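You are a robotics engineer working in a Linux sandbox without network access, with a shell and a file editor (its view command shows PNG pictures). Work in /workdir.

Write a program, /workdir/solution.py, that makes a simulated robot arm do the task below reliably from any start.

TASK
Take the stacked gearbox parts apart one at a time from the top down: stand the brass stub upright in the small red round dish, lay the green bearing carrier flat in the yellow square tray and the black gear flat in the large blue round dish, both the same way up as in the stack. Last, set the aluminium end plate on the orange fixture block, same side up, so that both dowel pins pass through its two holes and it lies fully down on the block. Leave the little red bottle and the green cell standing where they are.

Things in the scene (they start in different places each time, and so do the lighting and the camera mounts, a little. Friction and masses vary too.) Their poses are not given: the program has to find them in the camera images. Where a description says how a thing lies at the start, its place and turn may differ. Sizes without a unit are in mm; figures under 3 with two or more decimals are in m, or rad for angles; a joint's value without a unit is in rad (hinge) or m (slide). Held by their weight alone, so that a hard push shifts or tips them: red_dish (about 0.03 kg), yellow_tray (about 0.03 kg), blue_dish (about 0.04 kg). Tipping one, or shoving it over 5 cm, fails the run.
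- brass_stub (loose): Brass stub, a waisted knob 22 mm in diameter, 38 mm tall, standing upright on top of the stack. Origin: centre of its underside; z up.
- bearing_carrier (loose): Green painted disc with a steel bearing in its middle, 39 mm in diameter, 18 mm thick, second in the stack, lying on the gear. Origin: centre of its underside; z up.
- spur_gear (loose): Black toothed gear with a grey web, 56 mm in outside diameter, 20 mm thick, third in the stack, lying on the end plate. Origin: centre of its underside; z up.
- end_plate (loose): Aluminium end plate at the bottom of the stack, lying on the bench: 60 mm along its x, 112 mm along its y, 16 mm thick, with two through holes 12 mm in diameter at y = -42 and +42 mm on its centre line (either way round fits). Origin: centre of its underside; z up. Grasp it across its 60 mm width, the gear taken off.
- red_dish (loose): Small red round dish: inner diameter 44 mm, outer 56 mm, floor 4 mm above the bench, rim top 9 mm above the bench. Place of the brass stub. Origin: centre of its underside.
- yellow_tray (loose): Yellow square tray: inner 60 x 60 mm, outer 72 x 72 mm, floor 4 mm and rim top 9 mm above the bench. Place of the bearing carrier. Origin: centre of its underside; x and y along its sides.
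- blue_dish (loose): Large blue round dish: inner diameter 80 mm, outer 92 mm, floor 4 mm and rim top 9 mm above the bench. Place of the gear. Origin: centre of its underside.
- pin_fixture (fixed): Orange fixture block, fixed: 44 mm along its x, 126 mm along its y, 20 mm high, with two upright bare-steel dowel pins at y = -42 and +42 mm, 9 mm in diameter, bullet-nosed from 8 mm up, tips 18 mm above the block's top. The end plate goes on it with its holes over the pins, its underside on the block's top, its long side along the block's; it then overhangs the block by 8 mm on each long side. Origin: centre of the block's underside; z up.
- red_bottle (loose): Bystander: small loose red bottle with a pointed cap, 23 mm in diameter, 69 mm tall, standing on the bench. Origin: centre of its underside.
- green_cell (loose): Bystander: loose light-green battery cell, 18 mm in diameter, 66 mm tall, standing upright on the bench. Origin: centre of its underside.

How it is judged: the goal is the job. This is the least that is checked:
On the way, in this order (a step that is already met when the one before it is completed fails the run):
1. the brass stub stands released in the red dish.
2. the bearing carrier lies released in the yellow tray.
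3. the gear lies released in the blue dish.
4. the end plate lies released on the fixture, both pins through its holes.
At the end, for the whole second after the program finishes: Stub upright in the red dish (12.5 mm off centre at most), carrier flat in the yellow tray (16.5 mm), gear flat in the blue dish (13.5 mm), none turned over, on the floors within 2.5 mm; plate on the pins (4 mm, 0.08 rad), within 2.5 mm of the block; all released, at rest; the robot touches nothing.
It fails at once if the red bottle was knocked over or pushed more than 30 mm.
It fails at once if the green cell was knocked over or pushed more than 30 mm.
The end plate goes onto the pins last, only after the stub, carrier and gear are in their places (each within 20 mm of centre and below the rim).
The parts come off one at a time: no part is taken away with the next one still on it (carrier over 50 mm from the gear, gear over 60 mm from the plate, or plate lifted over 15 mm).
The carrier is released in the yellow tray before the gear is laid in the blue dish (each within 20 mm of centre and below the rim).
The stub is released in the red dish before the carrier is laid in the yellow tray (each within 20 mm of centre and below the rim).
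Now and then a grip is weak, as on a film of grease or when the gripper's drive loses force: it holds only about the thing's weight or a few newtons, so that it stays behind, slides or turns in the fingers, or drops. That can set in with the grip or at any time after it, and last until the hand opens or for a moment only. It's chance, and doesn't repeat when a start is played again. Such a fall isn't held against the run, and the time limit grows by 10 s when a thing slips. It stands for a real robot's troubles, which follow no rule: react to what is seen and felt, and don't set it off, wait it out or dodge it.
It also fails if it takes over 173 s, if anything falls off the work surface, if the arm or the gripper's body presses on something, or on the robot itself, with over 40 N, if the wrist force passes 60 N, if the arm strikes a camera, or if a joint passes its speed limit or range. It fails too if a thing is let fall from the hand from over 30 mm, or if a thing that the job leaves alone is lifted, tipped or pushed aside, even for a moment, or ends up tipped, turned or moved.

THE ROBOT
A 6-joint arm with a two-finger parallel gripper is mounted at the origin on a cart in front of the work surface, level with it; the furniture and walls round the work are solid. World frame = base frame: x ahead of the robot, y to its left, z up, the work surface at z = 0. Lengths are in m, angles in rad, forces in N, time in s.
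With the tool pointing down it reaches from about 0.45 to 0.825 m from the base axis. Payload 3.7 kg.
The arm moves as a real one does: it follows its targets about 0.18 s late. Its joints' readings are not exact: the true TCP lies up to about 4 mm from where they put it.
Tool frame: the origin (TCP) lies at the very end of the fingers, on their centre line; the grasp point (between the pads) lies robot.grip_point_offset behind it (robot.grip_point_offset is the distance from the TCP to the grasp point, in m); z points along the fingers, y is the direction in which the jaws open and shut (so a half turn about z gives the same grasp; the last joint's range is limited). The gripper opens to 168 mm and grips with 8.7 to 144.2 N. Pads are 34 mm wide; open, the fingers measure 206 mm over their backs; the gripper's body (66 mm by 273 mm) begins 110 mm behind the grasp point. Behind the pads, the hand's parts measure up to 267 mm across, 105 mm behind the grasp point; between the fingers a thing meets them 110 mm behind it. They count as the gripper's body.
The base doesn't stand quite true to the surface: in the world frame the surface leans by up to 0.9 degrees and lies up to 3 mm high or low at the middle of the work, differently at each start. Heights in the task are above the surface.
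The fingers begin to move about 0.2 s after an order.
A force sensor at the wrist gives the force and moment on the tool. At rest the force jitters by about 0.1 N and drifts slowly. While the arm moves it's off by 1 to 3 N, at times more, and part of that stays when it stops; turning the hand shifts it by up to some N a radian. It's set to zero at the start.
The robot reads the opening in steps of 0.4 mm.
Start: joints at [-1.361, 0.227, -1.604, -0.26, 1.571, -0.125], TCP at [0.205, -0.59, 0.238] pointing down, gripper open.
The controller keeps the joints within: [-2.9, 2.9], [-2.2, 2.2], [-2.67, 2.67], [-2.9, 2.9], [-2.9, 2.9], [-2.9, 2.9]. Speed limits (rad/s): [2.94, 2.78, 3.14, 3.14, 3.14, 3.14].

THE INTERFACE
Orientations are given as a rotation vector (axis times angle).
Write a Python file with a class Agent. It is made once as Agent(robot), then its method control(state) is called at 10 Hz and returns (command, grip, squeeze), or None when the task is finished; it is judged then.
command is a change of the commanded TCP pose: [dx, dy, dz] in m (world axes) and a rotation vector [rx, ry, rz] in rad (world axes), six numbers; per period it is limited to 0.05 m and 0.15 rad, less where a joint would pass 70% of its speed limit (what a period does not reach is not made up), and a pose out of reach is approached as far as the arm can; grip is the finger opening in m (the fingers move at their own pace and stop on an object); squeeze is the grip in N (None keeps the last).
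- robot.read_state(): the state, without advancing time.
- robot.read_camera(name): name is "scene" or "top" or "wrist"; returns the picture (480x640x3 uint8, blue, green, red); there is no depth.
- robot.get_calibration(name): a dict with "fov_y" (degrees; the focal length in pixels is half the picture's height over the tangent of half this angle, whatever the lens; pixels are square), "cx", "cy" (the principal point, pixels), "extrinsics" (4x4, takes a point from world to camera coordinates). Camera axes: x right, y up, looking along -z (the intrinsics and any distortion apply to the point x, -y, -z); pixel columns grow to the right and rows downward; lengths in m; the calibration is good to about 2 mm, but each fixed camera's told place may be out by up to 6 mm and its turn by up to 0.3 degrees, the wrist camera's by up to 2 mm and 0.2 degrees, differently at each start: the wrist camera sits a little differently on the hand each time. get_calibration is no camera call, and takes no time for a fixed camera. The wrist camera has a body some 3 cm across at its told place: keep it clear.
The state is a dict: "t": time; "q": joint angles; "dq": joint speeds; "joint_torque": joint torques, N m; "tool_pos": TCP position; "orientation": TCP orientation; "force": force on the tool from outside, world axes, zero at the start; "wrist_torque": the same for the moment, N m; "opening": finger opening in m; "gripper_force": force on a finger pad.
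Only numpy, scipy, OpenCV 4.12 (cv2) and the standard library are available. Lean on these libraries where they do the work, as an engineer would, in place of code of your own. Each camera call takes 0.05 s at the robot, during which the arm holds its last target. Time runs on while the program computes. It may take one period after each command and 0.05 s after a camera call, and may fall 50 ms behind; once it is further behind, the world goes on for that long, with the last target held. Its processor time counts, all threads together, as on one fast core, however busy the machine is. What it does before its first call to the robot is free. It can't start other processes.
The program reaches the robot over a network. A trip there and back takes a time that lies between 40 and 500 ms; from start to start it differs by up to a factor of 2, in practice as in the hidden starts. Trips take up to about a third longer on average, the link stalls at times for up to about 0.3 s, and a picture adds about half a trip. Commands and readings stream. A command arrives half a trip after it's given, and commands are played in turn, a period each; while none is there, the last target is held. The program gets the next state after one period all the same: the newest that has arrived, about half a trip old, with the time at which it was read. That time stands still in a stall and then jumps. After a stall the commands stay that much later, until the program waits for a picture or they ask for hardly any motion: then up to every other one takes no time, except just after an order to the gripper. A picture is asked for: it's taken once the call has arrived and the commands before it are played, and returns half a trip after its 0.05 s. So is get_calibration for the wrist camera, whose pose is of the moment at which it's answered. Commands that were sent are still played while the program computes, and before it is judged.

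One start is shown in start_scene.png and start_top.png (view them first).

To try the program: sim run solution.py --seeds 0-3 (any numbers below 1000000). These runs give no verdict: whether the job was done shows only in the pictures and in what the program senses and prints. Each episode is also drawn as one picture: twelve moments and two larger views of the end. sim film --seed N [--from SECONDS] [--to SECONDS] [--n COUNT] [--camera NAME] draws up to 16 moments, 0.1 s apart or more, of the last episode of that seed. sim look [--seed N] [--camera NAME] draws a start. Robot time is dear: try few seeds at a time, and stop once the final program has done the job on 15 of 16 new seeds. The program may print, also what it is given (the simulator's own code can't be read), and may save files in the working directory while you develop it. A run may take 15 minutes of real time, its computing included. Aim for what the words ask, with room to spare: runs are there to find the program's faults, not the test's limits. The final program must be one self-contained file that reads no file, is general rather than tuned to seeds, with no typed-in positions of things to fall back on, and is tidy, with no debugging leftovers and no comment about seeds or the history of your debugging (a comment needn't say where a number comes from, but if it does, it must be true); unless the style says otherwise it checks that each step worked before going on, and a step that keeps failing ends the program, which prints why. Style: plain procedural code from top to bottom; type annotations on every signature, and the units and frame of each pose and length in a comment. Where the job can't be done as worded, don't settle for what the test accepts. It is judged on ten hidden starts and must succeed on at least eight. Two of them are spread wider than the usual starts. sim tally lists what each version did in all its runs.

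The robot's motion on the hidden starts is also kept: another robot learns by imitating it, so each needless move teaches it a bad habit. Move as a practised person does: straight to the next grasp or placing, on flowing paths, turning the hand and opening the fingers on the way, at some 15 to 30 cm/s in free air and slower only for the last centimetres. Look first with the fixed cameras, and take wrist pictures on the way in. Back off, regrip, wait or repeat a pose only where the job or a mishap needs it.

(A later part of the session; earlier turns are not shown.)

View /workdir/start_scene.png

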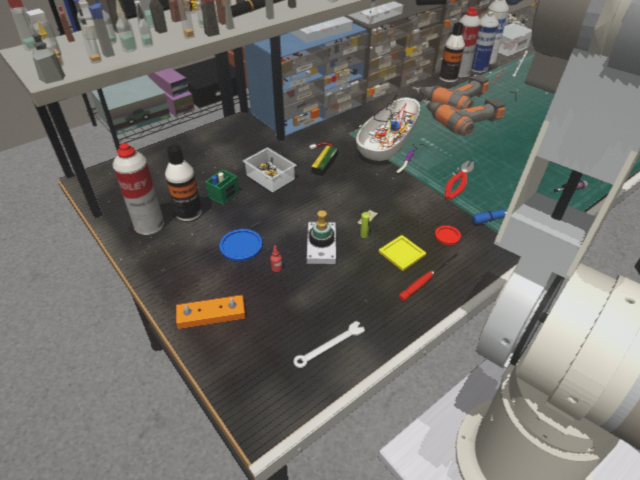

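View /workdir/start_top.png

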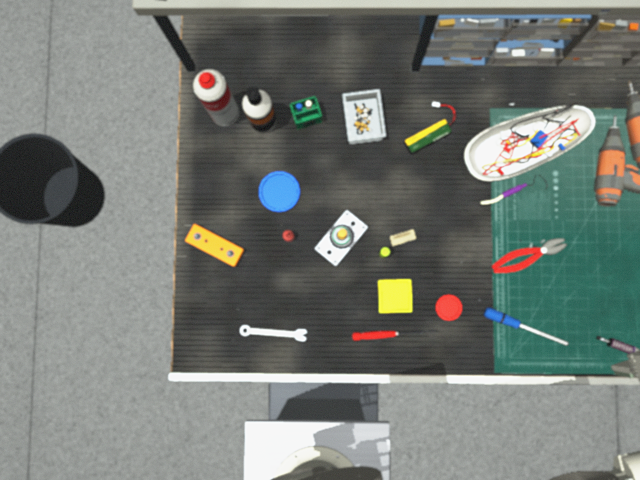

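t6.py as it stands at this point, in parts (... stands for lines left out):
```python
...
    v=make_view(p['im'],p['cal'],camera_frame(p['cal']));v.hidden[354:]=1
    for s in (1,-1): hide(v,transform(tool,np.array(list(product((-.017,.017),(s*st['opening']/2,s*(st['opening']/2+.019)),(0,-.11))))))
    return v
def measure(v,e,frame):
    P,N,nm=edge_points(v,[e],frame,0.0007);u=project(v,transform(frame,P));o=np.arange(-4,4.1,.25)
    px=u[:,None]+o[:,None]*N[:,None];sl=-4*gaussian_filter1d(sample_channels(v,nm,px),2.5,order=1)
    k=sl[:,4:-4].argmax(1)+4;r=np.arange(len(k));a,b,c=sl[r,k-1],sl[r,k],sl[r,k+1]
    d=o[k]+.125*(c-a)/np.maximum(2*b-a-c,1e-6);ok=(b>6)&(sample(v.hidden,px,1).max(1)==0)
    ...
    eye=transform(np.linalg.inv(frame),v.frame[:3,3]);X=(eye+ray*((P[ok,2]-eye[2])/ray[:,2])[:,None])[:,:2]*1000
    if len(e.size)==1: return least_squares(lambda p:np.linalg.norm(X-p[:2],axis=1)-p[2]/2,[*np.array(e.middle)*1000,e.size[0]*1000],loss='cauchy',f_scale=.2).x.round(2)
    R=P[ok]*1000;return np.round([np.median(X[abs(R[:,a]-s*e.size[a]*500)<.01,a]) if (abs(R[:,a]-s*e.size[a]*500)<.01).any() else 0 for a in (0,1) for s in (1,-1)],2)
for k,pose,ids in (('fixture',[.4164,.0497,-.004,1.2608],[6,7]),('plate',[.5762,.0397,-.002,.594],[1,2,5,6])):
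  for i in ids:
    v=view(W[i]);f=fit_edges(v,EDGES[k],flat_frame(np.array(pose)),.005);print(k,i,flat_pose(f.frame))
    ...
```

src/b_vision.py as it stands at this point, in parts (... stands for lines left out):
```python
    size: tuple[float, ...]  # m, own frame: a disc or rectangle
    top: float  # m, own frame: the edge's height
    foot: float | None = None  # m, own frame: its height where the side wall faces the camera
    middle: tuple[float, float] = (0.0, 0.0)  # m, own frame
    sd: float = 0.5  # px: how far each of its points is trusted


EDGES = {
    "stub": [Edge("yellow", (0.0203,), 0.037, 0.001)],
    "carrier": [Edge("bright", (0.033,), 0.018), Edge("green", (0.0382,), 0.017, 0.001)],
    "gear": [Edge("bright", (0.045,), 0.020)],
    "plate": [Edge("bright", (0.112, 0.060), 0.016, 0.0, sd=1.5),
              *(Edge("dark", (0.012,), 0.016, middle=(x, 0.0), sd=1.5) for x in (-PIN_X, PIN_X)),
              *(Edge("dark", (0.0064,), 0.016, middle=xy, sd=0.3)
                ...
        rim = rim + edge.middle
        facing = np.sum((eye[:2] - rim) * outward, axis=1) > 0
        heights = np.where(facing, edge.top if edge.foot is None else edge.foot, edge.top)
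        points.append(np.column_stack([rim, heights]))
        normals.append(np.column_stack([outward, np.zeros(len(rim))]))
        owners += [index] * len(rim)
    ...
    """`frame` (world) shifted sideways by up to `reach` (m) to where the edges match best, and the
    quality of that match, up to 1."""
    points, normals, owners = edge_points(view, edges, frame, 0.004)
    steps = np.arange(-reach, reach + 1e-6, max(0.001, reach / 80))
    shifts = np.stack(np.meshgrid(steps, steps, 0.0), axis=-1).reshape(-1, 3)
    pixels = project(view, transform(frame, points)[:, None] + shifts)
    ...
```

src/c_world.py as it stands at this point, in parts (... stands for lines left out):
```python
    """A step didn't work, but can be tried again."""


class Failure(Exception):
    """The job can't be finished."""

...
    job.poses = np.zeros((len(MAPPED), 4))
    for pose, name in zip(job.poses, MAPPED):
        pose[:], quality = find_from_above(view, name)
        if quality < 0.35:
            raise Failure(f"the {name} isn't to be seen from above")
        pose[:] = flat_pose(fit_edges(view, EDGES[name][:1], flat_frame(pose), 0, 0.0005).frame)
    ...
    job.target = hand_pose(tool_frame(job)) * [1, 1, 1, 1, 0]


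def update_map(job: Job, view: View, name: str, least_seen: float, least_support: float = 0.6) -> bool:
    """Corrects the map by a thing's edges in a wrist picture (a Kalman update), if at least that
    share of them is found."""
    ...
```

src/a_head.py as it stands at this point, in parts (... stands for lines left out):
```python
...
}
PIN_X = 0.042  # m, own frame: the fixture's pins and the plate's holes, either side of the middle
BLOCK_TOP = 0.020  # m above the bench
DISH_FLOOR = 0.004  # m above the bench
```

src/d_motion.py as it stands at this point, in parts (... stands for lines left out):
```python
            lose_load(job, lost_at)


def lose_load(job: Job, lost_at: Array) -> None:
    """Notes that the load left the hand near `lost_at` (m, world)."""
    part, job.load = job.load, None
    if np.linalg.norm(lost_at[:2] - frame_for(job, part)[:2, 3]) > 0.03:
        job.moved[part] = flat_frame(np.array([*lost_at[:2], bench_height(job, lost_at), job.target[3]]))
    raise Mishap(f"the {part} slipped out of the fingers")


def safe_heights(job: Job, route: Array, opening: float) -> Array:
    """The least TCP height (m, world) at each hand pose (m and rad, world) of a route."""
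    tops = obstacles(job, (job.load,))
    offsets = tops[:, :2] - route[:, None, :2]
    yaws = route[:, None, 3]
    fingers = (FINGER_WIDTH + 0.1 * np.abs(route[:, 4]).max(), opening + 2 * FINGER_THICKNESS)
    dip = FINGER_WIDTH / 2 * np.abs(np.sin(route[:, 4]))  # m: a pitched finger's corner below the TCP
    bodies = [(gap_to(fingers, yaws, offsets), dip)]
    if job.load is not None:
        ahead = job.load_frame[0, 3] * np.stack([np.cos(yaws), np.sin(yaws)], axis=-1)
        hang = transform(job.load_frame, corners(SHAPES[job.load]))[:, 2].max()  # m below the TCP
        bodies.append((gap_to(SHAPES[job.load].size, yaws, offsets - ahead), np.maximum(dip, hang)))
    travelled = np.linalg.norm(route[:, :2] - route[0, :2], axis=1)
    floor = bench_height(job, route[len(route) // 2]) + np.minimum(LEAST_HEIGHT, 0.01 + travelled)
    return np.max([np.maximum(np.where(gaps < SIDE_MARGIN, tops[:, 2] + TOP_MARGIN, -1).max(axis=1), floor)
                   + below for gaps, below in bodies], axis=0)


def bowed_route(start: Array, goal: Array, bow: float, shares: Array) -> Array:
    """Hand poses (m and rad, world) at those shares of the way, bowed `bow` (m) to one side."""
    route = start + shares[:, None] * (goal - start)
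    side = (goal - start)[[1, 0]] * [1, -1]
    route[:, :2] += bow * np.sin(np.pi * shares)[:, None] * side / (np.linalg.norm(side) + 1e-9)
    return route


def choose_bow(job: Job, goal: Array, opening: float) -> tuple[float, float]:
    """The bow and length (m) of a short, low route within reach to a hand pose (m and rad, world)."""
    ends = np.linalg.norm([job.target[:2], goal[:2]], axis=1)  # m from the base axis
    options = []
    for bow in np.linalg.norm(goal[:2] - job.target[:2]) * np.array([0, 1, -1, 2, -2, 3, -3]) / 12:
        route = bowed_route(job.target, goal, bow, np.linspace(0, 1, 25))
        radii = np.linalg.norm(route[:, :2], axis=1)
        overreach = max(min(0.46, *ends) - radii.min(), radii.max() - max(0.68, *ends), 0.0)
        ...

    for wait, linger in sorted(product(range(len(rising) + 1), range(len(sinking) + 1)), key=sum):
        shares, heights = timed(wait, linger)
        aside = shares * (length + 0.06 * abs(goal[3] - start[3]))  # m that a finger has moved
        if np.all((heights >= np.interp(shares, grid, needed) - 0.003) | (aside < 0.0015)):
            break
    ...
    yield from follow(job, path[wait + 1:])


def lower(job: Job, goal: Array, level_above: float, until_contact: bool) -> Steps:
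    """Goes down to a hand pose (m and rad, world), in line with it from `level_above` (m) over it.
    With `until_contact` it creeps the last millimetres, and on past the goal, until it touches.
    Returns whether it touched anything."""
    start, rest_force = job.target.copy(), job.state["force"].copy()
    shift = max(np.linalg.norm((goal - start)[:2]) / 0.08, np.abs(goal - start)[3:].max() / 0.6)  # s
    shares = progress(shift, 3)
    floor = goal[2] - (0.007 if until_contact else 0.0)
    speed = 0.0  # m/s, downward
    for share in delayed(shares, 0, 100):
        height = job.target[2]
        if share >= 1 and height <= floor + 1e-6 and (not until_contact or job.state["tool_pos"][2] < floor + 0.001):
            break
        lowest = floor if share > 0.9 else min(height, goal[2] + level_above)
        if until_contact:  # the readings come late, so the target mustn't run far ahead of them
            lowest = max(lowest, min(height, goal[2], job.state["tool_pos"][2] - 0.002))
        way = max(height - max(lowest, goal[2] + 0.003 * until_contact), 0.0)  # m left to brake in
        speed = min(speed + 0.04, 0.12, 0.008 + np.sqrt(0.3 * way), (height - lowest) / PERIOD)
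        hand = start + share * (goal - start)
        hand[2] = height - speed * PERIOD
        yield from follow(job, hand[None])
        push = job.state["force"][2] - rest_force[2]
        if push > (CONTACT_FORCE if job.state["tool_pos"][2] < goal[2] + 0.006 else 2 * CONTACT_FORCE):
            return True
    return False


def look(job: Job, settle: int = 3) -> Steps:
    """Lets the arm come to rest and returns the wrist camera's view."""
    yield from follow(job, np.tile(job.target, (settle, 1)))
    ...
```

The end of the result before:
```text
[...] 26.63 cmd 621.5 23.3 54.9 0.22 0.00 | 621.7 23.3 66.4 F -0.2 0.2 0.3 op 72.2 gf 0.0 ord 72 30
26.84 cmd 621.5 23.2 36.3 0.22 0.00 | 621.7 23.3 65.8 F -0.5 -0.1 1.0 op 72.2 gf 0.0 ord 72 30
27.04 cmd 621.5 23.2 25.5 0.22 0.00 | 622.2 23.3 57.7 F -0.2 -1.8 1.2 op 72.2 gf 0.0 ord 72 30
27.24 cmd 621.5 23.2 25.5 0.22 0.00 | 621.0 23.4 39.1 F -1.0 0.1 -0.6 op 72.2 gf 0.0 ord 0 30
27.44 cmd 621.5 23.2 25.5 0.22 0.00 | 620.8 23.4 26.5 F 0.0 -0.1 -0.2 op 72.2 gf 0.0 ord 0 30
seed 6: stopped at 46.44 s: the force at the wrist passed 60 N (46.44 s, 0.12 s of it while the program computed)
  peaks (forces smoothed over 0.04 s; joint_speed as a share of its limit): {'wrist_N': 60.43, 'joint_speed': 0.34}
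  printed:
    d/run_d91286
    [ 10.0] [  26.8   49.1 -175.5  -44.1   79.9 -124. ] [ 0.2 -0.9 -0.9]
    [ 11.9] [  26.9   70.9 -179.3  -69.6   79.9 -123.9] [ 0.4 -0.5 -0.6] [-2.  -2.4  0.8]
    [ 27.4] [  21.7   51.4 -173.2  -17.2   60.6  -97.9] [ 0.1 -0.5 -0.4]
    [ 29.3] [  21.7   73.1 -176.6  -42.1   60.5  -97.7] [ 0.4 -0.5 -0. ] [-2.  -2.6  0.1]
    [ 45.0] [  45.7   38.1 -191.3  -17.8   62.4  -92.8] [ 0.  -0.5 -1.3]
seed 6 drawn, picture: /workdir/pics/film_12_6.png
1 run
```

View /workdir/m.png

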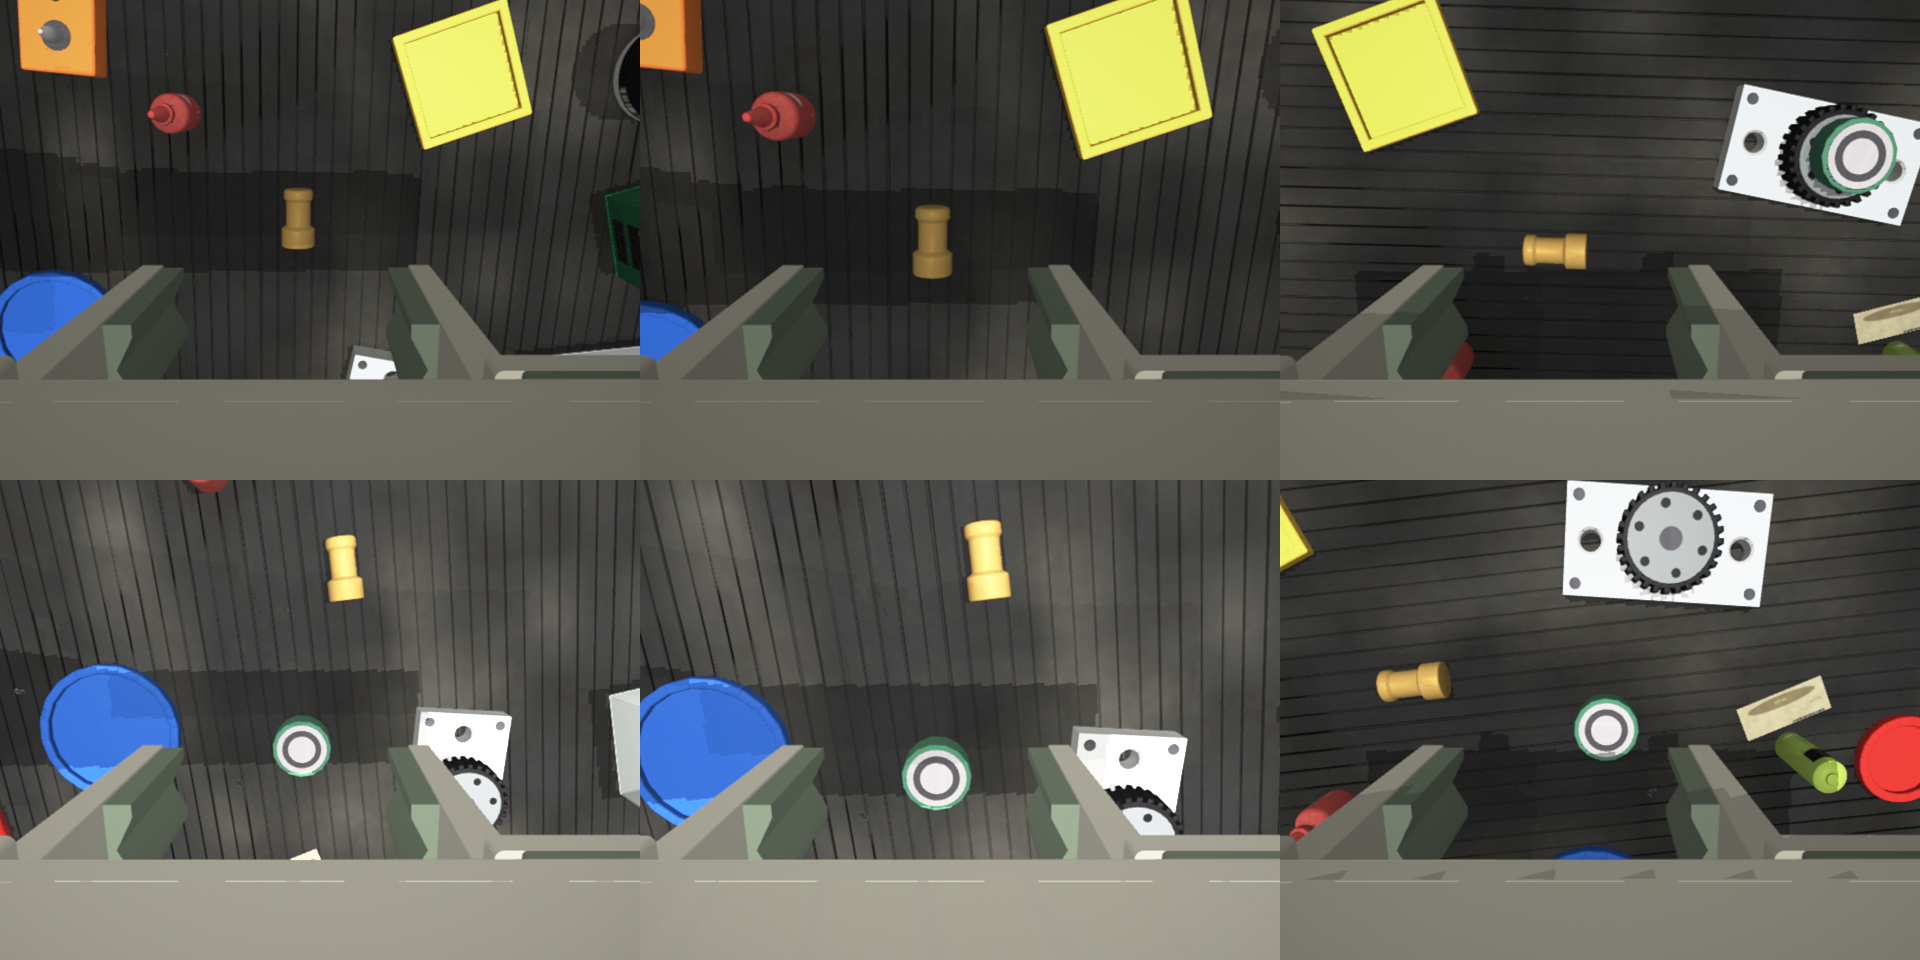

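```bash
cd /workdir; cat > t8.py <<'E'
from tools import *
from scipy.optimize import least_squares
exec(open('t6.py').read().split('def measure')[1].join(['def measure','']).split('for k,pose')[0].replace('sample_channels(v,nm,px)','sample_channels(v,[e],nm,px)'))
for run in ('d/run_2181214','d/run_2183839','d/run_2182618'):
  R=pickle.load(open(run+'/rec.pkl','rb'))
  for j,n,g,f,su,se in R['fits']:
    if j in (3,6) and n in('gear','carrier'):
        v,d=load(run,j)
        E=[Edge('bright',(.045,),.02),Edge('dark',(.012,),.02)] if n=='gear' else [Edge('bright',(.033,),.018),Edge('dark',(.024,),.018),Edge('bright',(.017,),.018),EDGES[n][1]]
        print(n,*[measure(v,e,f) for e in E])
v,d=load('d/run_d91286',3)
x,y=np.meshgrid(np.arange(-.03,.03,.0001),np.arange(-.03,.03,.0001));m=colour_mask(v.image,'brass');m[:220]=0;m[280:]=0;m[:,:230]=0;m[:,320:]=0
ys,xs=np.nonzero(m);ray=v.frame[:3,:3]@np.r_[(np.array([xs.mean(),ys.mean()])-v.centre)/v.focal,1];c=v.frame[:3,3]+ray*(.0105+d['poses'][0,2]-v.frame[2,3])/ray[2]
im=sample(v.image,project(v,np.dstack([c[0]+y,c[1]+x,x*0+c[2]])));im[::50,::5]=255;im[::5,::50]=255;cv2.imwrite('m.png',im)
E
python3 t8.py
```

View /workdir/m.png

```text
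carrier [-0.02 -0.02 33.06] [-0.04 -0.01 25.82] [-0.08  0.01 18.09] [ 0.02  0.05 38.14]
gear [-0.    0.   44.95] [-0.03  0.01 11.92]
carrier [-0.01 -0.   32.88] [ 0.01 -0.   25.68] [ 0.06 -0.01 18.  ] [ 0.03 -0.   37.97]
gear [ 0.01 -0.   44.8 ] [ 0.04  0.03 11.9 ]
carrier [-0.02  0.02 32.96] [ 0.    0.05 25.75] [-0.04  0.1  18.03] [ 0.04 -0.03 38.2 ]
gear [ 0.   -0.   44.73] [ 0.05  0.05 11.93]
```

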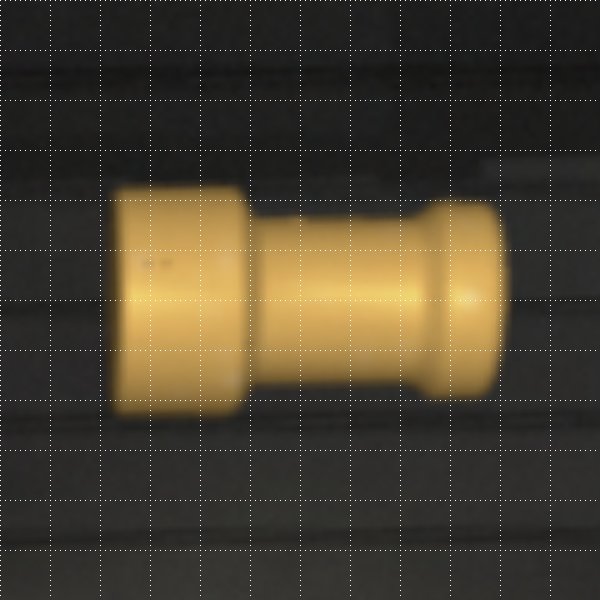

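```bash
cd /workdir; python3 - <<'E'
from ed import *
# ---- vision
sub('b_vision.py','''    middle: tuple[float, float] = (0.0, 0.0)  # m, own frame
''','''    flare: float = 0.0  # m: how much further out it lies there
    middle: tuple[float, float] = (0.0, 0.0)  # m, own frame
''')
between('b_vision.py','    "stub": [Edge','    "plate": [Edge','''    "stub": [Edge("yellow", (0.0194,), 0.036, 0.0005, 0.0013)],
    "carrier": [Edge("bright", (0.033,), 0.018), Edge("dark", (0.0257,), 0.018),
                Edge("bright", (0.018,), 0.018), Edge("green", (0.0381,), 0.017, 0.001)],
    "gear": [Edge("bright", (0.0448,), 0.020), Edge("dark", (0.0119,), 0.020)],
''')
sub('b_vision.py','0.016, 0.0, sd=1.5),','0.016, 0.0, sd=2.5),')
sub('b_vision.py','np.column_stack([rim, heights])','np.column_stack([rim + edge.flare * facing[:, None] * outward, heights])')
sub('b_vision.py','max(0.001, reach / 80))','np.clip(reach / 20, 0.001, 0.0025))')
open('src/b_vision.py','a').write('''

def best_fit(view: View, edges: list[Edge], guesses: list[Array], reach: float, tilt_sd: float) -> Fit:
    """Fits the edges from whichever frame of `guesses` (m, world) matches best within `reach` (m).
    That frame's tilt is good to `tilt_sd` (rad)."""
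    frames, scores = zip(*(search_edges(view, edges, guess, reach) for guess in guesses))
    rough = fit_edges(view, edges, frames[np.argmax(scores)], 0, 0.02, tilt_sd)
    return fit_edges(view, edges, rough.frame, 0, 0.02, tilt_sd)


def point_at_height(view: View, pixel: Array, height: float) -> Array:
    """The point (m, world) at `height` (m, world) that a pixel (column, row) shows."""
    ray = view.frame[:3, :3] @ np.append((pixel - view.centre) / view.focal, 1)
    return view.frame[:3, 3] + ray * (height - view.frame[2, 3]) / ray[2]


# The stub's foot, waist and knob, each as (diameter, bottom, top) in m, own frame.
STUB_SECTIONS = ((0.022, 0.0, 0.013), (0.0164, 0.013, 0.031), (0.0194, 0.031, 0.038))
STUB_HULLS = [corners(Shape((diameter,), top - bottom)) + [0, 0, bottom]
              for diameter, bottom, top in STUB_SECTIONS]


def stub_overlap(view: View, patch: Array, frame: Array) -> tuple[float, Array]:
    """How well a stub at `frame` (m, world) covers a patch of the picture (intersection over union)
    and the px (column, row) from the middle of its silhouette to the middle of the patch."""
    drawn = np.zeros_like(patch)
    for hull in STUB_HULLS:
        pixels = np.round(16 * project(view, transform(frame, hull))).astype(np.int32)
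        cv2.fillConvexPoly(drawn, cv2.convexHull(pixels), 1, shift=4)
    drawn[view.hidden > 0] = 0
    if not drawn.any():
        return 0.0, np.zeros(2)
    middles = [cv2.findNonZero(mask).mean(axis=(0, 1)) for mask in (patch, drawn)]
    return cv2.countNonZero(drawn & patch) / cv2.countNonZero(drawn | patch), middles[0] - middles[1]


def match_stub(view: View, patch: Array, ground: float) -> tuple[float, Array]:
    """The overlap and frame (m, world) of the stub, upright or lying on ground at that height (m,
    world), that best explains a patch of the picture."""
    shape = SHAPES["stub"]
    options = [(Rotation.identity(), shape.height / 2)]  # with the height (m) of the stub's middle
    options += [(Rotation.from_euler("ZY", [yaw, np.pi / 2]), 0.0105)
                for yaw in np.linspace(0, 2 * np.pi, 60, endpoint=False)]
    overlaps, frames = [], []
    for rotation, height in options:
        pixel = cv2.findNonZero(patch).mean(axis=(0, 1))
        for _ in range(2):
            middle = point_at_height(view, pixel, ground + height)
            frame = frame_of(middle - rotation.apply([0, 0, shape.height / 2]), rotation)
            overlap, miss = stub_overlap(view, patch, frame)
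            pixel = pixel + miss
        overlaps.append(overlap)
        frames.append(frame)
    return max(overlaps), frames[np.argmax(overlaps)]
''')
# ---- world
between('c_world.py','def update_map',None,'''def update_map(job: Job, view: View, name: str, aimed: bool) -> bool:
    """Corrects the map by a thing's edges in a wrist picture (a Kalman update), and returns whether
    they were found. A thing that the picture was aimed at may be half hidden or have been pushed."""
    index = MAPPED.index(name)
    block = slice(4 * index, 4 * index + 4)
    pose, spread = job.poses[index], job.covariance[block, block]
    reach = 0.005 + 2 * np.sqrt(spread[0, 0] + spread[1, 1])  # m
    fit = fit_edges(view, EDGES[name], flat_frame(pose), reach)
    if aimed and fit.support < 0.6:
        turns = np.linspace(-0.3, 0.3, 7) if len(SHAPES[name].size) == 2 else [0.0]
        fit = best_fit(view, EDGES[name], [flat_frame(pose + [0, 0, 0, turn]) for turn in turns], 0.03, 0.003)
    if fit.support < (0.6 if aimed else 0.85) or fit.seen < (0.08 if aimed else 0.6):
        return False
    distance = np.linalg.norm(pose[:3] - job.state["tool_pos"])  # m: the arm's errors grow with it
    noise = 1.5 * fit.covariance + np.diag([1, 1, 2, 30]) * (0.0002 + 0.006 * distance) ** 2
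    surprise = flat_pose(fit.frame) - pose
    surprise[3] = nearest_turn(surprise[3], 0.0)
    if surprise @ np.linalg.solve(spread + noise, surprise) > 25:
        if not aimed:
            return False
        spread += np.diag([0.01, 0.01, 0.0, 0.1]) ** 2
    gain = job.covariance[:, block] @ np.linalg.inv(spread + noise)
    job.poses += (gain @ surprise).reshape(-1, 4)
    job.covariance -= gain @ job.covariance[block]
    return True


def update_surroundings(job: Job, view: View, done: str) -> None:
    """Corrects the map by the things that show well in a wrist picture, but for one already done."""
    for name in MAPPED:
        column, row = project(view, frame_for(job, name)[:3, 3])
        in_view = 40 < column < view.image.shape[1] - 40 and 20 < row < HAND_ROW - 20
        if in_view and name not in (done, job.load, *job.moved):
            update_map(job, view, name, False)


def ground_heights(job: Job, part: str, places: Array) -> Array:
    """The heights (m, world) on which `part` would come to rest at `places` (m, world x and y)."""
    heights = np.full(len(places), bench_height(job, places[0]))
    for name in ("red dish", "tray", "blue dish", "fixture", "plate", "gear", "carrier"):
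        pose = flat_pose(frame_for(job, name))
        gaps = gap_to(SHAPES[name].size, pose[3], places - pose[:2])
        tops = np.full(len(places), BLOCK_TOP if name == "fixture" else SHAPES[name].height)
        if name in ("red dish", "tray", "blue dish"):
            tops[gaps < -RIM_WIDTH] = DISH_FLOOR
        if name != part:
            heights = np.where(gaps < 0, np.maximum(heights, pose[2] + tops), heights)
    return heights


def rest_height(job: Job, part: str, place: Array) -> float:
    """The height (m, world) of the underside of a round part that lies at `place` (m, world x and
    y): halfway up if one side of it leans on something."""
    ring = 0.85 * outline(SHAPES[part].size, 0.006)[0]
    heights = ground_heights(job, part, place[:2] + np.vstack([[0.0, 0.0], ring]))
    return float(heights[0] + heights.max()) / 2


def find_stub(job: Job, view: View) -> Array | None:
    """The frame (m, world) of the stub, upright or lying, wherever it is in a wrist picture."""
    for name in ("tray", "fixture"):  # their colours are close to that of brass
        hide(view, transform(frame_for(job, name), corners(SHAPES[name])))
    mask = (colour_mask(view.image, "brass") * (view.hidden == 0)).astype(np.uint8)
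    mask = cv2.morphologyEx(mask, cv2.MORPH_CLOSE, np.ones((3, 3)))
    count, labels, stats, middles = cv2.connectedComponentsWithStats(mask)
    best_overlap, best_frame = 0.62, None
    for label in range(1, count):
        for level in (0.054, 0.036, 0.016, 0.0):  # m above the bench: a line of sight meets these in turn
            ground = bench_height(job, job.target) + level
            place = point_at_height(view, middles[label], ground + 0.014)
            if rest_height(job, "stub", place) > ground - 0.005:
                break
        area = stats[label, cv2.CC_STAT_AREA] * (np.linalg.norm(place - view.frame[:3, 3]) / view.focal) ** 2
        if 250e-6 < area < 1200e-6:  # m^2
            patch = (labels == label).astype(np.uint8)
            overlap, frame = match_stub(view, patch, rest_height(job, "stub", place))
            if overlap > best_overlap:
                best_overlap, best_frame = overlap, frame
    return best_frame


def find_part(job: Job, view: View, part: str, reach: float) -> Array | None:
    """The frame (m, world) of a part that may have fallen up to `reach` (m) from where it is
    believed to be; None if it isn't seen, or a flat part isn't seen top up."""
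    if part == "stub":
        return find_stub(job, view)
    pose = flat_pose(frame_for(job, part))
    bench = bench_height(job, pose)
    turns = np.arange(-7, 8) * 0.08 if part == "plate" else [0.0]
    guesses = [flat_frame(np.array([*pose[:2], bench + level, pose[3] + turn]))
               for level, turn in product((0.004, 0.026), turns)]
    fit = best_fit(view, EDGES[part], guesses, reach / 2 if part == "plate" else reach, 0.15)
    if fit.support < 0.6 or fit.seen < 0.4:
        return None
    if part == "plate":
        return fit.frame
    # A disc's size tells its distance only roughly, so it's put on the ground along the line of sight.
    eye, seen_at = view.frame[:3, 3], fit.frame[:3, 3]
    places = [seen_at + (eye - seen_at) * rise / (eye - seen_at)[2] for rise in np.arange(-0.012, 0.0121, 0.001)]
    misfits = [abs(rest_height(job, part, place) - place[2]) + 0.2 * abs(place[2] - seen_at[2]) for place in places]
    return nudged(fit.frame, np.append(places[np.argmin(misfits)] - seen_at, np.zeros(3)))
''')
sub('c_world.py','quality < 0.35','quality < 0.3')
sub('a_head.py','DISH_FLOOR = 0.004  # m above the bench\n','DISH_FLOOR = 0.004  # m above the bench\nRIM_WIDTH = 0.006  # m\n')
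# ---- motion
between('d_motion.py','def lose_load','def bowed_route','''def lose_load(job: Job, lost_at: Array) -> None:
    """Notes that the load left the hand with the TCP at `lost_at` (m, world)."""
    part, job.load = job.load, None
    if np.linalg.norm(lost_at[:2] - frame_for(job, part)[:2, 3]) < 0.05:
        raise Mishap(f"the {part} stayed behind")
    job.moved[part] = flat_frame(np.array([*lost_at[:2], bench_height(job, lost_at),
                                           flat_pose(tool_frame(job))[3]]))
    raise Lost(f"the {part} fell from the fingers")


def safe_heights(job: Job, route: Array, opening: float) -> Array:
    """The least TCP height (m, world) at each hand pose (m and rad, world) of a route, with that
    opening (m)."""
    yaws, pitches = route[:, None, 3], route[:, None, 4]
    travelled = np.linalg.norm(route[:, :2] - route[0, :2], axis=1)
    floor = bench_height(job, route[len(route) // 2]) + np.minimum(LEAST_HEIGHT, 0.01 + travelled)
    if np.abs(pitches).max() > 0.3:  # a pitched hand sweeps wide, so it passes over everything
        floor += SHAPES["bottle"].height - 0.01

    def heights_for(size: tuple[float, ...], ahead: float, points: Array, tops: Array) -> Array:
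        """The TCP heights (m, world) at which a body of that size (m), `ahead` (m) along the tool's
        x and with those corner points (m, tool frame), clears `tops` (m, world)."""
        middles = route[:, None, :2] + ahead * np.stack([np.cos(yaws), np.sin(yaws)], axis=-1)
        near = gap_to(size, yaws, tops[:, :2] - middles) < SIDE_MARGIN
        below = np.max(points[:, 0] * np.sin(pitches) + points[:, 2] * np.cos(pitches), axis=1)
        return np.maximum(np.where(near, tops[:, 2] + TOP_MARGIN, -1).max(axis=1), floor) + below

    others = obstacles(job, (job.load,))
    fingers = (FINGER_WIDTH, opening + 2 * FINGER_THICKNESS)
    tips = np.array([[-0.5, 0, 0], [0.5, 0, 0]]) * FINGER_WIDTH
    if job.load is None:
        return heights_for(fingers, 0.0, tips, others)
    # The fingers rise clear of where the load was before they move aside, in case it stays behind.
    left_behind = obstacles(job, tuple(set(SHAPES) - {job.load})) - [0, 0, TOP_MARGIN - 0.004]
    load = transform(job.load_frame, corners(SHAPES[job.load]))
    return np.maximum(heights_for(fingers, 0.0, tips, np.vstack([others, left_behind])),
                      heights_for(SHAPES[job.load].size, load[:, 0].mean(), load, others))


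''')
sub('c_world.py','''class Failure(Exception):''','''class Lost(Mishap):
    """A part has to be searched for before it can be tried again."""


class Failure(Exception):''')
sub('d_motion.py','0.06 * abs(goal[3] - start[3]))','0.06 * np.abs(goal - start)[3:].sum())')
between('d_motion.py','def lower','def look','''def lower(job: Job, goal: Array, level_above: float, until_contact: bool) -> Steps:
    """Goes down to a hand pose (m and rad, world), in line with it from `level_above` (m) over it.
    With `until_contact` it creeps the last millimetres, and a little past the goal, until it
    touches. Returns whether it touched anything."""
    start, rest_force = job.target.copy(), job.state["force"][2]
    shift = max(np.linalg.norm((goal - start)[:2]) / 0.08, np.abs(goal - start)[3:].max() / 0.6)  # s
    floor, creep_from = goal[2] + (np.array([-0.004, 0.003]) if until_contact else np.zeros(2))  # m, world
    braking = 0.11 if until_contact else 0.15  # m/s^2
    speed = 0.0  # m/s, downward
    for share in delayed(progress(shift, 3), 0, 100):
        height, reported = job.target[2], job.state["tool_pos"][2]
        if share > 0.999 and height < floor + 1e-6 and (not until_contact or reported < floor + 0.0012):
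            break
        lowest = floor if share > 0.9 else min(height, goal[2] + level_above)
        if until_contact:  # the readings come late, so the target mustn't run far ahead of them
            lowest = max(lowest, min(height, goal[2], reported - 0.002))
        way = max(height - max(lowest, creep_from), 0.0)  # m left to brake in
        speed = min(speed + 0.03, 0.15, 0.008 + np.sqrt(2 * braking * way), (height - lowest) / PERIOD)
        hand = start + share * (goal - start)
        hand[2] = height - speed * PERIOD
        yield from follow(job, hand[None])
        slow = job.state["tool_pos"][2] < goal[2] + 0.006
        if job.state["force"][2] - rest_force > CONTACT_FORCE * (1 if slow else 2):
            return True
    return False


''')
between('e_job.py','# m: the fingertips',None,'''# m: the fingertips' height above the part's underside. It keeps them clear of the rims and bench.
TIP_HEIGHTS = {"stub": 0.016, "carrier": 0.010, "gear": 0.010, "plate": 0.005}
# m: how far off the middle of its place a part may be and still count as well placed.
TOLERANCES = {"stub": 0.010, "carrier": 0.0105, "gear": 0.011, "plate": 0.003}
CARRY_SQUEEZE = 30.0  # N
SET_DOWN_SQUEEZE = 10.0  # N: the arm is stiff, so the part must be able to slide when it lands
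RIGHTING_PITCH = np.pi / 4  # rad: a fallen stub is taken at this pitch and stood up at the opposite
ATTEMPTS = 6


def seat_pose(job: Job, part: str) -> Array:
    """The pose (m and rad, world) that a part has in its place."""
    return flat_pose(frame_for(job, PLACES[part])) + [0, 0, BLOCK_TOP if part == "plate" else DISH_FLOOR, 0]


def is_seated(job: Job, part: str, frame: Array) -> bool:
    """Whether a part at `frame` (m, world) is properly in its place. On a rim, or caught on a pin's
    nose, it would be off the middle, tilted or higher."""
    offset = flat_pose(frame) - seat_pose(job, part)
    if part == "plate" and (abs(nearest_turn(offset[3], 0.0)) > 0.04 or tilt_of(frame) > 0.08):
        return False
    return bool(np.linalg.norm(offset[:2]) < TOLERANCES[part] and offset[2] < 0.006 and tilt_of(frame) < 0.25)


def finger_gaps(tops: Array, hand: Array, opening: float) -> Array:
    """The sideways gaps (m) between the points `tops` (m, world) and the fingers, at a hand pose (m
    and rad, world) and that opening (m). Pitched fingers lean over the taller points."""
    lean = np.clip(tops[:, 2] - hand[2] + 0.01, 0, None) * np.tan(hand[4])  # m, along the yaw
    heading = np.array([np.cos(hand[3]), np.sin(hand[3])])
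    offsets = tops[:, :2] - hand[:2]
    offsets -= np.clip(offsets @ heading, np.minimum(lean, 0), np.maximum(lean, 0))[:, None] * heading
    return gap_to((FINGER_WIDTH, opening + 2 * FINGER_THICKNESS), hand[3], offsets)


def finger_room(tops: Array, hand: Array, opening: float) -> float:
    """The least of finger_gaps (m) among the points (m, world) that reach up to the fingers, at a
    hand pose (m and rad, world) and that opening (m)."""
    lowest = hand[2] - FINGER_WIDTH / 2 * abs(np.sin(hand[4]))
    return float(finger_gaps(tops[tops[:, 2] > lowest - 0.0025], hand, opening).min(initial=0.1))


def twist_of(hand: Array) -> float:
    """A hand pose's yaw (rad) from the direction in which the arm points: the last joint's turn."""
    return hand[3] - np.arctan2(hand[1], hand[0])


def awkwardness(tops: Array, before: Array, hand: Array, opening: float) -> float:
    """The cost of a hand pose (m and rad, world) reached from `before`: turning the wrist, little
    room round the fingers at that opening (m), and the wide gripper body reaching beyond the work."""
    twist, room = twist_of(hand), finger_room(tops, hand, opening)
    body_reach = np.linalg.norm(hand[:2]) + 0.137 * abs(np.sin(twist))  # m from the base axis
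    return (abs(twist - twist_of(before)) + 0.2 * twist ** 2 + 20 * max(abs(twist) - 2.2, 0)
            + 60 * max(body_reach - 0.78, 0) + 40 * max(0.022 - room, 0) + 600 * max(0.008 - room, 0))


def hand_over(point: Array, yaw: float, pitch: float, in_tool: Array) -> Array:
    """The hand pose (m and rad, world) of that yaw and pitch (rad) which has `point` (m, world) at
    `in_tool` (m, tool frame)."""
    hand = np.array([*point[:3], yaw, pitch])
    hand[:3] -= hand_rotation(hand).apply(in_tool)
    return hand


def yaw_choices(job: Job, point: Array, axis: float | None) -> Array:
    """The hand's possible yaws (rad) at `point` (m, world): along `axis` (rad) if there is one."""
    bearing = np.arctan2(point[1], point[0])
    if axis is not None:
        return nearest_turn(axis, bearing) + np.array([-np.pi, 0.0, np.pi])
    return bearing + twist_of(job.target) + np.arange(-15, 16) * np.pi / 24


def plan_release(job: Job, part: str, grasp: Array, in_tool: Array, pitch: float = 0.0) -> tuple[float, Array]:
    """The cost and hand pose (m and rad, world) for setting down, at that pitch (rad), a part that
    was taken at the hand pose `grasp` and has its origin at `in_tool` (m, tool frame)."""
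    tops, seat = obstacles(job, (part, PLACES[part])), seat_pose(job, part)
    if part == "stub" and pitch != 0:  # the wrist can lean far only to the arm's sides
        yaws = np.arctan2(seat[1], seat[0]) + np.outer([-1, 1], np.pi / 2 + np.linspace(-0.4, 0.4, 5)).ravel()
    else:
        yaws = yaw_choices(job, seat, seat[3] if part == "plate" else None)
    hands = [hand_over(seat, yaw, pitch, in_tool) for yaw in yaws]
    costs = [awkwardness(tops, grasp, hand, SHAPES[part].size[-1] + 0.006) for hand in hands]
    return min(costs), hands[np.argmin(costs)]


def plan_grasp(job: Job, part: str, frame: Array) -> Array:
    """The hand pose (m and rad, world) for grasping a part at `frame` (m, world). The plate is taken
    off its middle if a finger would otherwise lack room, here or at the fixture."""
    tops, opening = obstacles(job, (part,)), SHAPES[part].size[-1] + 0.012
    point, axis, tips = frame[:3, 3], None, TIP_HEIGHTS[part]
    if part == "plate":
        axis = flat_pose(frame)[3]
    elif is_lying(frame):
        point, axis, tips = transform(frame, np.array([0, 0, 0.016])), heading_of(frame), -0.006
    costs, hands = [], []
    for yaw, ahead in product(yaw_choices(job, point, axis),
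                              np.arange(-6, 7) * 0.005 if part == "plate" else [0.0]):
        slope = np.arcsin(frame[:2, 2] @ [np.cos(yaw), np.sin(yaw)]) if part == "plate" else 0.0
        in_tool = np.array([ahead, 0.0, tips])
        hand = hand_over(point, yaw, np.clip(slope, -0.5, 0.5) * (abs(slope) > 0.08), in_tool)
        beneath = tops[finger_gaps(tops, hand, opening - 0.006) < 0, 2].max(initial=-1.0)  # m, world
        raised = max(beneath + 0.003 - hand[2], 0.0)  # m: to keep off what the part has fallen against
        hand[2] += raised
        if hand[2] < transform(frame, corners(SHAPES[part]))[:, 2].max() - 0.003:
            hands.append(hand)
            costs.append(awkwardness(tops, job.target, hand, opening) + 1500 * raised + 60 * abs(ahead)
                         + 10 * ahead + (plan_release(job, part, hand, in_tool)[0] if part == "plate" else 0))
    if not hands:
        raise Failure(f"there is no room for the fingers round the {part}")
    return hands[np.argmin(costs)]


def is_lying(frame: Array) -> bool:
    """Whether a part at `frame` (m, world) is on its side."""
    return tilt_of(frame) > 1.2


def heading_of(frame: Array) -> float:
    """The direction (rad, world) from foot to knob of a stub that lies at `frame` (m, world)."""
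    return float(np.arctan2(frame[1, 2], frame[0, 2]))


def plan_righting(job: Job, frame: Array) -> Array | None:
    """The pitched hand pose (m and rad, world) for taking a stub that lies at `frame` (m, world) by
    its knob; None if it doesn't lie on the open bench and across the arm's direction."""
    knob = transform(frame, np.array([0, 0, 0.0345]))
    bearing = np.arctan2(knob[1], knob[0])
    yaw = nearest_turn(heading_of(frame), bearing)
    side = np.sign(np.cos(yaw - heading_of(frame)))
    hand = hand_over(knob, yaw, side * RIGHTING_PITCH, np.array([side * 0.012, 0.0, -0.005]))
    roomy = finger_room(obstacles(job, ("stub",)), hand, 0.036) > 0.01
    return hand if roomy and abs(twist_of(hand)) > np.pi / 2 - 0.45 and 0.45 < np.hypot(*knob[:2]) < 0.68 else None


def opening_for(job: Job, part: str, hand: Array, wish: float) -> float:
    """The opening (m) round a part at a hand pose (m and rad, world): `wish` (m) free on either
    side, or less where a neighbour is close."""
    width = SHAPES[part].size[-1]
    room = finger_room(obstacles(job, (part,)), hand, width)
    return width + 2 * float(np.clip(0.4 * room, 0.002, wish))


def locate(job: Job, view: View, part: str) -> Array:
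    """The frame (m, world) of a part that the hand hovers over."""
    if "plate" not in job.moved and part not in job.moved:
        if update_map(job, view, "plate", True) and part == "plate":
            return frame_for(job, part)
    update_surroundings(job, view, "plate")
    guess = frame_for(job, part)
    if not is_lying(guess):
        fit = fit_edges(view, EDGES[part], guess, 0.012, 0.003 if part == "plate" else 0.0005)
        if fit.support > 0.7 and fit.seen > 0.3:
            return fit.frame
    frame = find_part(job, view, part, 0.04)
    if frame is None:
        raise Lost(f"the {part} isn't where it was")
    return frame


def grip(job: Job, part: str, frame: Array) -> Steps:
    """Closes the fingers on a part at `frame` (m, world), and checks the width and force."""
    width, ordered = SHAPES[part].size[-1], job.state["t"]
    job.opening, job.squeeze = 0.0, CARRY_SQUEEZE
    closed = 0  # periods for which the fingers have been at the part's width or past it
    while job.state["gripper_force"] < 0.6 * CARRY_SQUEEZE and closed < 5 and job.state["t"] < ordered + 3:
        yield from hold(job, 1)
        closed += job.state["opening"] < width + 0.001
    if abs(job.state["opening"] - width) > 0.0045 or job.state["gripper_force"] < 0.6 * CARRY_SQUEEZE:
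        message = (f"the grip on the {part} is {job.state['opening'] * 1000:.0f} mm wide"
                   f" and {job.state['gripper_force']:.0f} N strong")
        job.opening = opening_for(job, part, job.target, 0.007)
        yield from hold(job, 4)
        raise Mishap(message)
    tool = tool_frame(job)
    held = np.linalg.inv(tool) @ frame
    job.load = part
    job.load_frame = held if is_lying(frame) else frame_of(held[:3, 3], Rotation.from_euler("x", np.pi))
    job.load_frame[1, 3] = 0.0  # the jaws have centred it


def pick(job: Job, part: str) -> Steps:
    """Goes to a part, looks at it on the way in, and grips it."""
    frame = frame_for(job, part)
    grasp = plan_grasp(job, part, frame)
    rise = SHAPES[part].height - TIP_HEIGHTS[part]  # m: the part's top above the fingertips
    first_look = job.covariance[0, 0] > 0.004 ** 2
    hover = grasp * [1, 1, 1, 1, 0] + [0, 0, rise + (0.045 if first_look else 0.030), 0, 0]
    wish = 0.012 if part == "stub" else 0.008  # m free on either side
    yield from travel(job, hover, opening_for(job, part, grasp, wish))
    view = yield from look(job)
    frame = locate(job, view, part)
    if part != "plate" or part in job.moved:
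        job.moved[part] = frame
    grasp = plan_righting(job, frame) if is_lying(frame) else None
    grasp = plan_grasp(job, part, frame) if grasp is None else grasp
    job.opening = opening_for(job, part, grasp, wish)
    if np.linalg.norm((grasp - job.target)[:2]) > 0.02 or np.abs(grasp - job.target)[3:].max() > 0.3:
        yield from travel(job, grasp + [0, 0, rise + 0.025, 0, 0], job.opening)
        yield from hold(job, 2)
    if (yield from lower(job, grasp, rise + 0.008, False)):
        raise Lost(f"the fingers met something on the way to the {part}")
    yield from grip(job, part, frame)


def measure_load(job: Job, view: View) -> None:
    """Finds how the part sits in the fingers, and hides it in the view."""
    tool, edges = tool_frame(job), EDGES[job.load]
    guess = tool @ job.load_frame
    fit = fit_edges(view, edges, guess, 0.008, 0.01 if job.load == "plate" else 0.0005)
    if job.load == "plate" and (fit.support < 0.6 or abs(fit.frame[2, 3] - guess[2, 3]) > 0.003):
        # It has slid or turned about the jaws' axis.
        turned = [tool @ frame_of(np.array([0, 0, slide]), Rotation.from_euler("y", turn)) @ job.load_frame
                  for slide, turn in product((0.0, 0.006), np.arange(-8, 9) * 0.06)]
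        fit = best_fit(view, edges, turned, 0.012, 0.05)
    if fit.support > 0.55 and fit.seen > 0.15:
        job.load_frame = np.linalg.inv(tool) @ fit.frame
    hide(view, transform(tool @ job.load_frame, corners(SHAPES[job.load])))


def levelling_pitch(job: Job) -> float:
    """The hand's pitch (rad) at which the load is upright; 0 if it nearly is so anyway."""
    pitch = float(np.arctan2(-job.load_frame[0, 2], -job.load_frame[2, 2]))
    return float(np.clip(pitch, -0.85, 0.85)) if abs(pitch) > 0.06 else 0.0


def set_down(job: Job, release: Array, level_above: float) -> Steps:
    """Lowers the load at a hand pose (m and rad, world), in line from `level_above` (m) over it,
    until it touches, and opens the fingers."""
    part = job.load
    overhang = abs(transform(job.load_frame, corners(SHAPES[part]))[:, 0].mean())  # m from the pads' middle
    job.squeeze = SET_DOWN_SQUEEZE + 400 * overhang
    yield from lower(job, release, level_above, True)
    job.moved[part] = frame_of(release[:3], hand_rotation(release)) @ job.load_frame
    job.load, job.opening = None, opening_for(job, part, release, 0.007)


def place(job: Job, part: str) -> Steps:
    """Carries the part to its place, looks on the way in, sets it down, and checks the result."""
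    hover = plan_release(job, part, job.target, job.load_frame[:3, 3], levelling_pitch(job))[1]
    hover[2] += 0.036
    if part == "plate":  # a little short, so that the block's end shows beyond the plate's
        hover[:2] -= 0.012 * np.array([np.cos(hover[3]), np.sin(hover[3])])
    yield from travel(job, hover, 0.0)
    view = yield from look(job, 4 if part == "plate" else 3)
    measure_load(job, view)
    index = 4 * MAPPED.index(PLACES[part]) + np.arange(2)
    job.covariance[index, index] += 0.002 ** 2  # this picture shows the load too, so it counts most
    if not update_map(job, view, PLACES[part], True):
        print(f"The {PLACES[part]} doesn't show from close by; going by the earlier pictures.")
    update_surroundings(job, view, PLACES[part])

    seat, yaw = seat_pose(job, part), job.target[3]
    if part == "plate":
        yaw += nearest_turn(seat[3] - flat_pose(tool_frame(job) @ job.load_frame)[3], 0.0)
    release = hand_over(seat, yaw, levelling_pitch(job), job.load_frame[:3, 3])
    yield from set_down(job, release, 0.024 if part == "plate" else 0.012)

    view = yield from look(job, 4)
    fit = fit_edges(view, EDGES[part], flat_frame(flat_pose(job.moved[part])), 0.006, 0.004)
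    if fit.support < 0.6 or not is_seated(job, part, fit.frame):
        raise Lost(f"the {part} isn't seen to lie properly on the {PLACES[part]}")
    job.moved[part] = fit.frame


def lay_crosswise(job: Job) -> Steps:
    """Lays the stub, held on its side, on a free part of the bench and across the arm's direction,
    from where it can be stood up."""
    tops = obstacles(job, ("stub",))
    costs, hands = [], []
    for radius, bearing, side in product(np.arange(0.48, 0.65, 0.02), np.arange(-0.4, 0.41, 0.04), (1, -1)):
        spot = radius * np.array([np.cos(bearing), np.sin(bearing)])
        hand = np.array([*spot, bench_height(job, spot) + 0.0105 - job.load_frame[2, 3], bearing + side * np.pi / 2, 0])
        leaning = hand + [0, 0, 0, 0, np.sign(job.load_frame[0, 2]) * RIGHTING_PITCH]
        room = min(finger_room(tops, leaning, 0.036), 0.05)
        hands.append(hand)
        costs.append(3 * np.linalg.norm(spot - job.target[:2]) + 0.1 * abs(hand[3] - job.target[3]) - 100 * room)
    release = hands[np.argmin(costs)]
    release[2] += 2 * job.load_frame[2, 3]
    yield from travel(job, release + [0, 0, 0.03, 0, 0], 0.0)
    yield from hold(job, 2)
    yield from set_down(job, release, 0.012)
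    yield from hold(job, 4)


def search(job: Job, part: str) -> Steps:
    """Rises over where a part went astray, with the fingers out of the way, and finds it."""
    place_lost = frame_for(job, part)[:2, 3]
    for height, reach in ((0.14, 0.14), (0.30, 0.22)):  # m above the bench, m to search
        yaw = np.arctan2(place_lost[1], place_lost[0]) + twist_of(job.target)
        yield from travel(job, np.array([*place_lost, bench_height(job, place_lost) + height, yaw, 0.0]), 0.14)
        view = yield from look(job)
        frame = find_part(job, view, part, reach)
        if frame is not None:
            job.moved[part] = frame
            return
    raise Failure(f"the {part} isn't to be seen, or lies on its edge or upside down")


def move_part(job: Job, part: str) -> Steps:
    """Brings one part to its place, starting again after a mishap."""
    for _ in range(ATTEMPTS):
        try:
            yield from pick(job, part)
            if is_lying(frame_for(job, part)) and job.target[4] == 0:
                yield from lay_crosswise(job)
                continue
            yield from place(job, part)
            return
        except Mishap as mishap:
            print(f"At {job.state['t']:.1f} s {mishap}.")
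            lost = isinstance(mishap, Lost)
        if lost:
            yield from search(job, part)
            if is_seated(job, part, frame_for(job, part)):
                return
    raise Failure(f"the {part} isn't in its place after {ATTEMPTS} attempts")


def run(job: Job) -> Steps:
    """The whole job."""
    try:
        survey(job)
        for part in PLACES:
            yield from move_part(job, part)
        yield from travel(job, job.target + [0, 0, 0.07, 0, 0], job.opening)
        print("Done: all four parts are in their places.")
    except Failure as failure:
        print(f"Stopped: {failure}.")


class Agent:
    """Plays the job's steps, one command a period."""

    def __init__(self, robot: Any) -> None:
        self.job = Job(robot, {})
        self.steps = run(self.job)

    def control(self, state: dict[str, Any]) -> Command | None:
        self.job.state = state
        return next(self.steps, None)
''')
sub('e_job.py','''bench_height(job, spot) + 0.0105 - job.load_frame[2, 3], bearing''','''bench_height(job, spot) + 0.0105 + job.load_frame[2, 3], bearing''')
sub('e_job.py','''    release[2] += 2 * job.load_frame[2, 3]
''','')
E
sh mk.sh 0; cat > t9.py <<'E'
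from tools import *
def mkjob(d):
    j=Job(None,d['state']);j.poses=d['poses'];j.covariance=d['cov'];j.moved=d['moved'];j.target=d['target'];j.mount=d['mount'];return j
if __name__=='__main__':
  for i in (0,1,2,3,5,6,7):
    v,d=load('d/run_d91286',i);j=mkjob(d);t=time.process_time();f=find_stub(j,v)
    print(i,None if f is None else (f[:3,3],tilt_of(f),heading_of(f),plan_righting(j,f)),round(time.process_time()-t,2))
  for i in (5,6,7):
    v,d=load('d/run_d91286',i);j=mkjob(d);j.moved['carrier']=flat_frame(np.array([.52,0,0,0]));t=time.process_time();f=find_part(j,v,'carrier',.14)
    print(i,None if f is None else (f[:3,3],tilt_of(f)),round(time.process_time()-t,2))
    j.moved.pop('carrier');f=find_part(j,v,'gear',.14);print('   gear',None if f is None else (f[:3,3],tilt_of(f)))
  v,d=load('d/run_2183839',12);j=mkjob(d);j.moved['plate']=nudged(j.moved['plate'],np.array([.03,.03,0,.3,0,0]));t=time.process_time();f=find_part(j,v,'plate',.14);print(flat_pose(f),tilt_of(f),time.process_time()-t)
E
OMP_NUM_THREADS=1 python3 t9.py
```

```text
0 (array([ 0.6644, -0.1245,  0.054 ]), 0.0, 0.0, None) 0.92
1 (array([0.5996, 0.0143, 0.0115]), 1.5707963267948963, 1.5707963267948963, array([0.5996, 0.0368, 0.0165, 1.5708, 0.7854])) 0.32
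2 (array([0.5997, 0.0119, 0.0115]), 1.5707963267948963, 1.5707963267948963, array([0.5997, 0.0344, 0.0165, 1.5708, 0.7854])) 0.32
3 (array([0.5986, 0.013 , 0.0115]), 1.5707963267948963, 1.5707963267948963, array([0.5986, 0.0354, 0.0165, 1.5708, 0.7854])) 0.33
5 (array([0.5995, 0.0128, 0.0112]), 1.5707963267948963, 1.5707963267948963, array([0.5995, 0.0353, 0.0162, 1.5708, 0.7854])) 0.32
6 (array([0.5994, 0.0131, 0.0112]), 1.5707963267948963, 1.5707963267948963, array([0.5994, 0.0355, 0.0162, 1.5708, 0.7854])) 0.33
7 (array([0.5984, 0.0163, 0.0112]), 1.5707963267948963, 1.5707963267948963, array([0.5984, 0.0387, 0.0162, 1.5708, 0.7854])) 0.45
5 (array([ 0.5601, -0.0793,  0.0013]), 0.02268830109448648) 0.68
   gear None
6 (array([ 0.5601, -0.079 ,  0.0012]), 0.025131888190490278) 0.56
   gear None
7 (array([ 0.5555, -0.0794,  0.0004]), 0.19656065995202746) 0.6
   gear (array([ 0.6606, -0.1218,  0.0294]), 0.024757659592884174)
[ 0.4485  0.0857  0.0223 -1.571 ] 0.013762113581793937 2.8763349629999997
```

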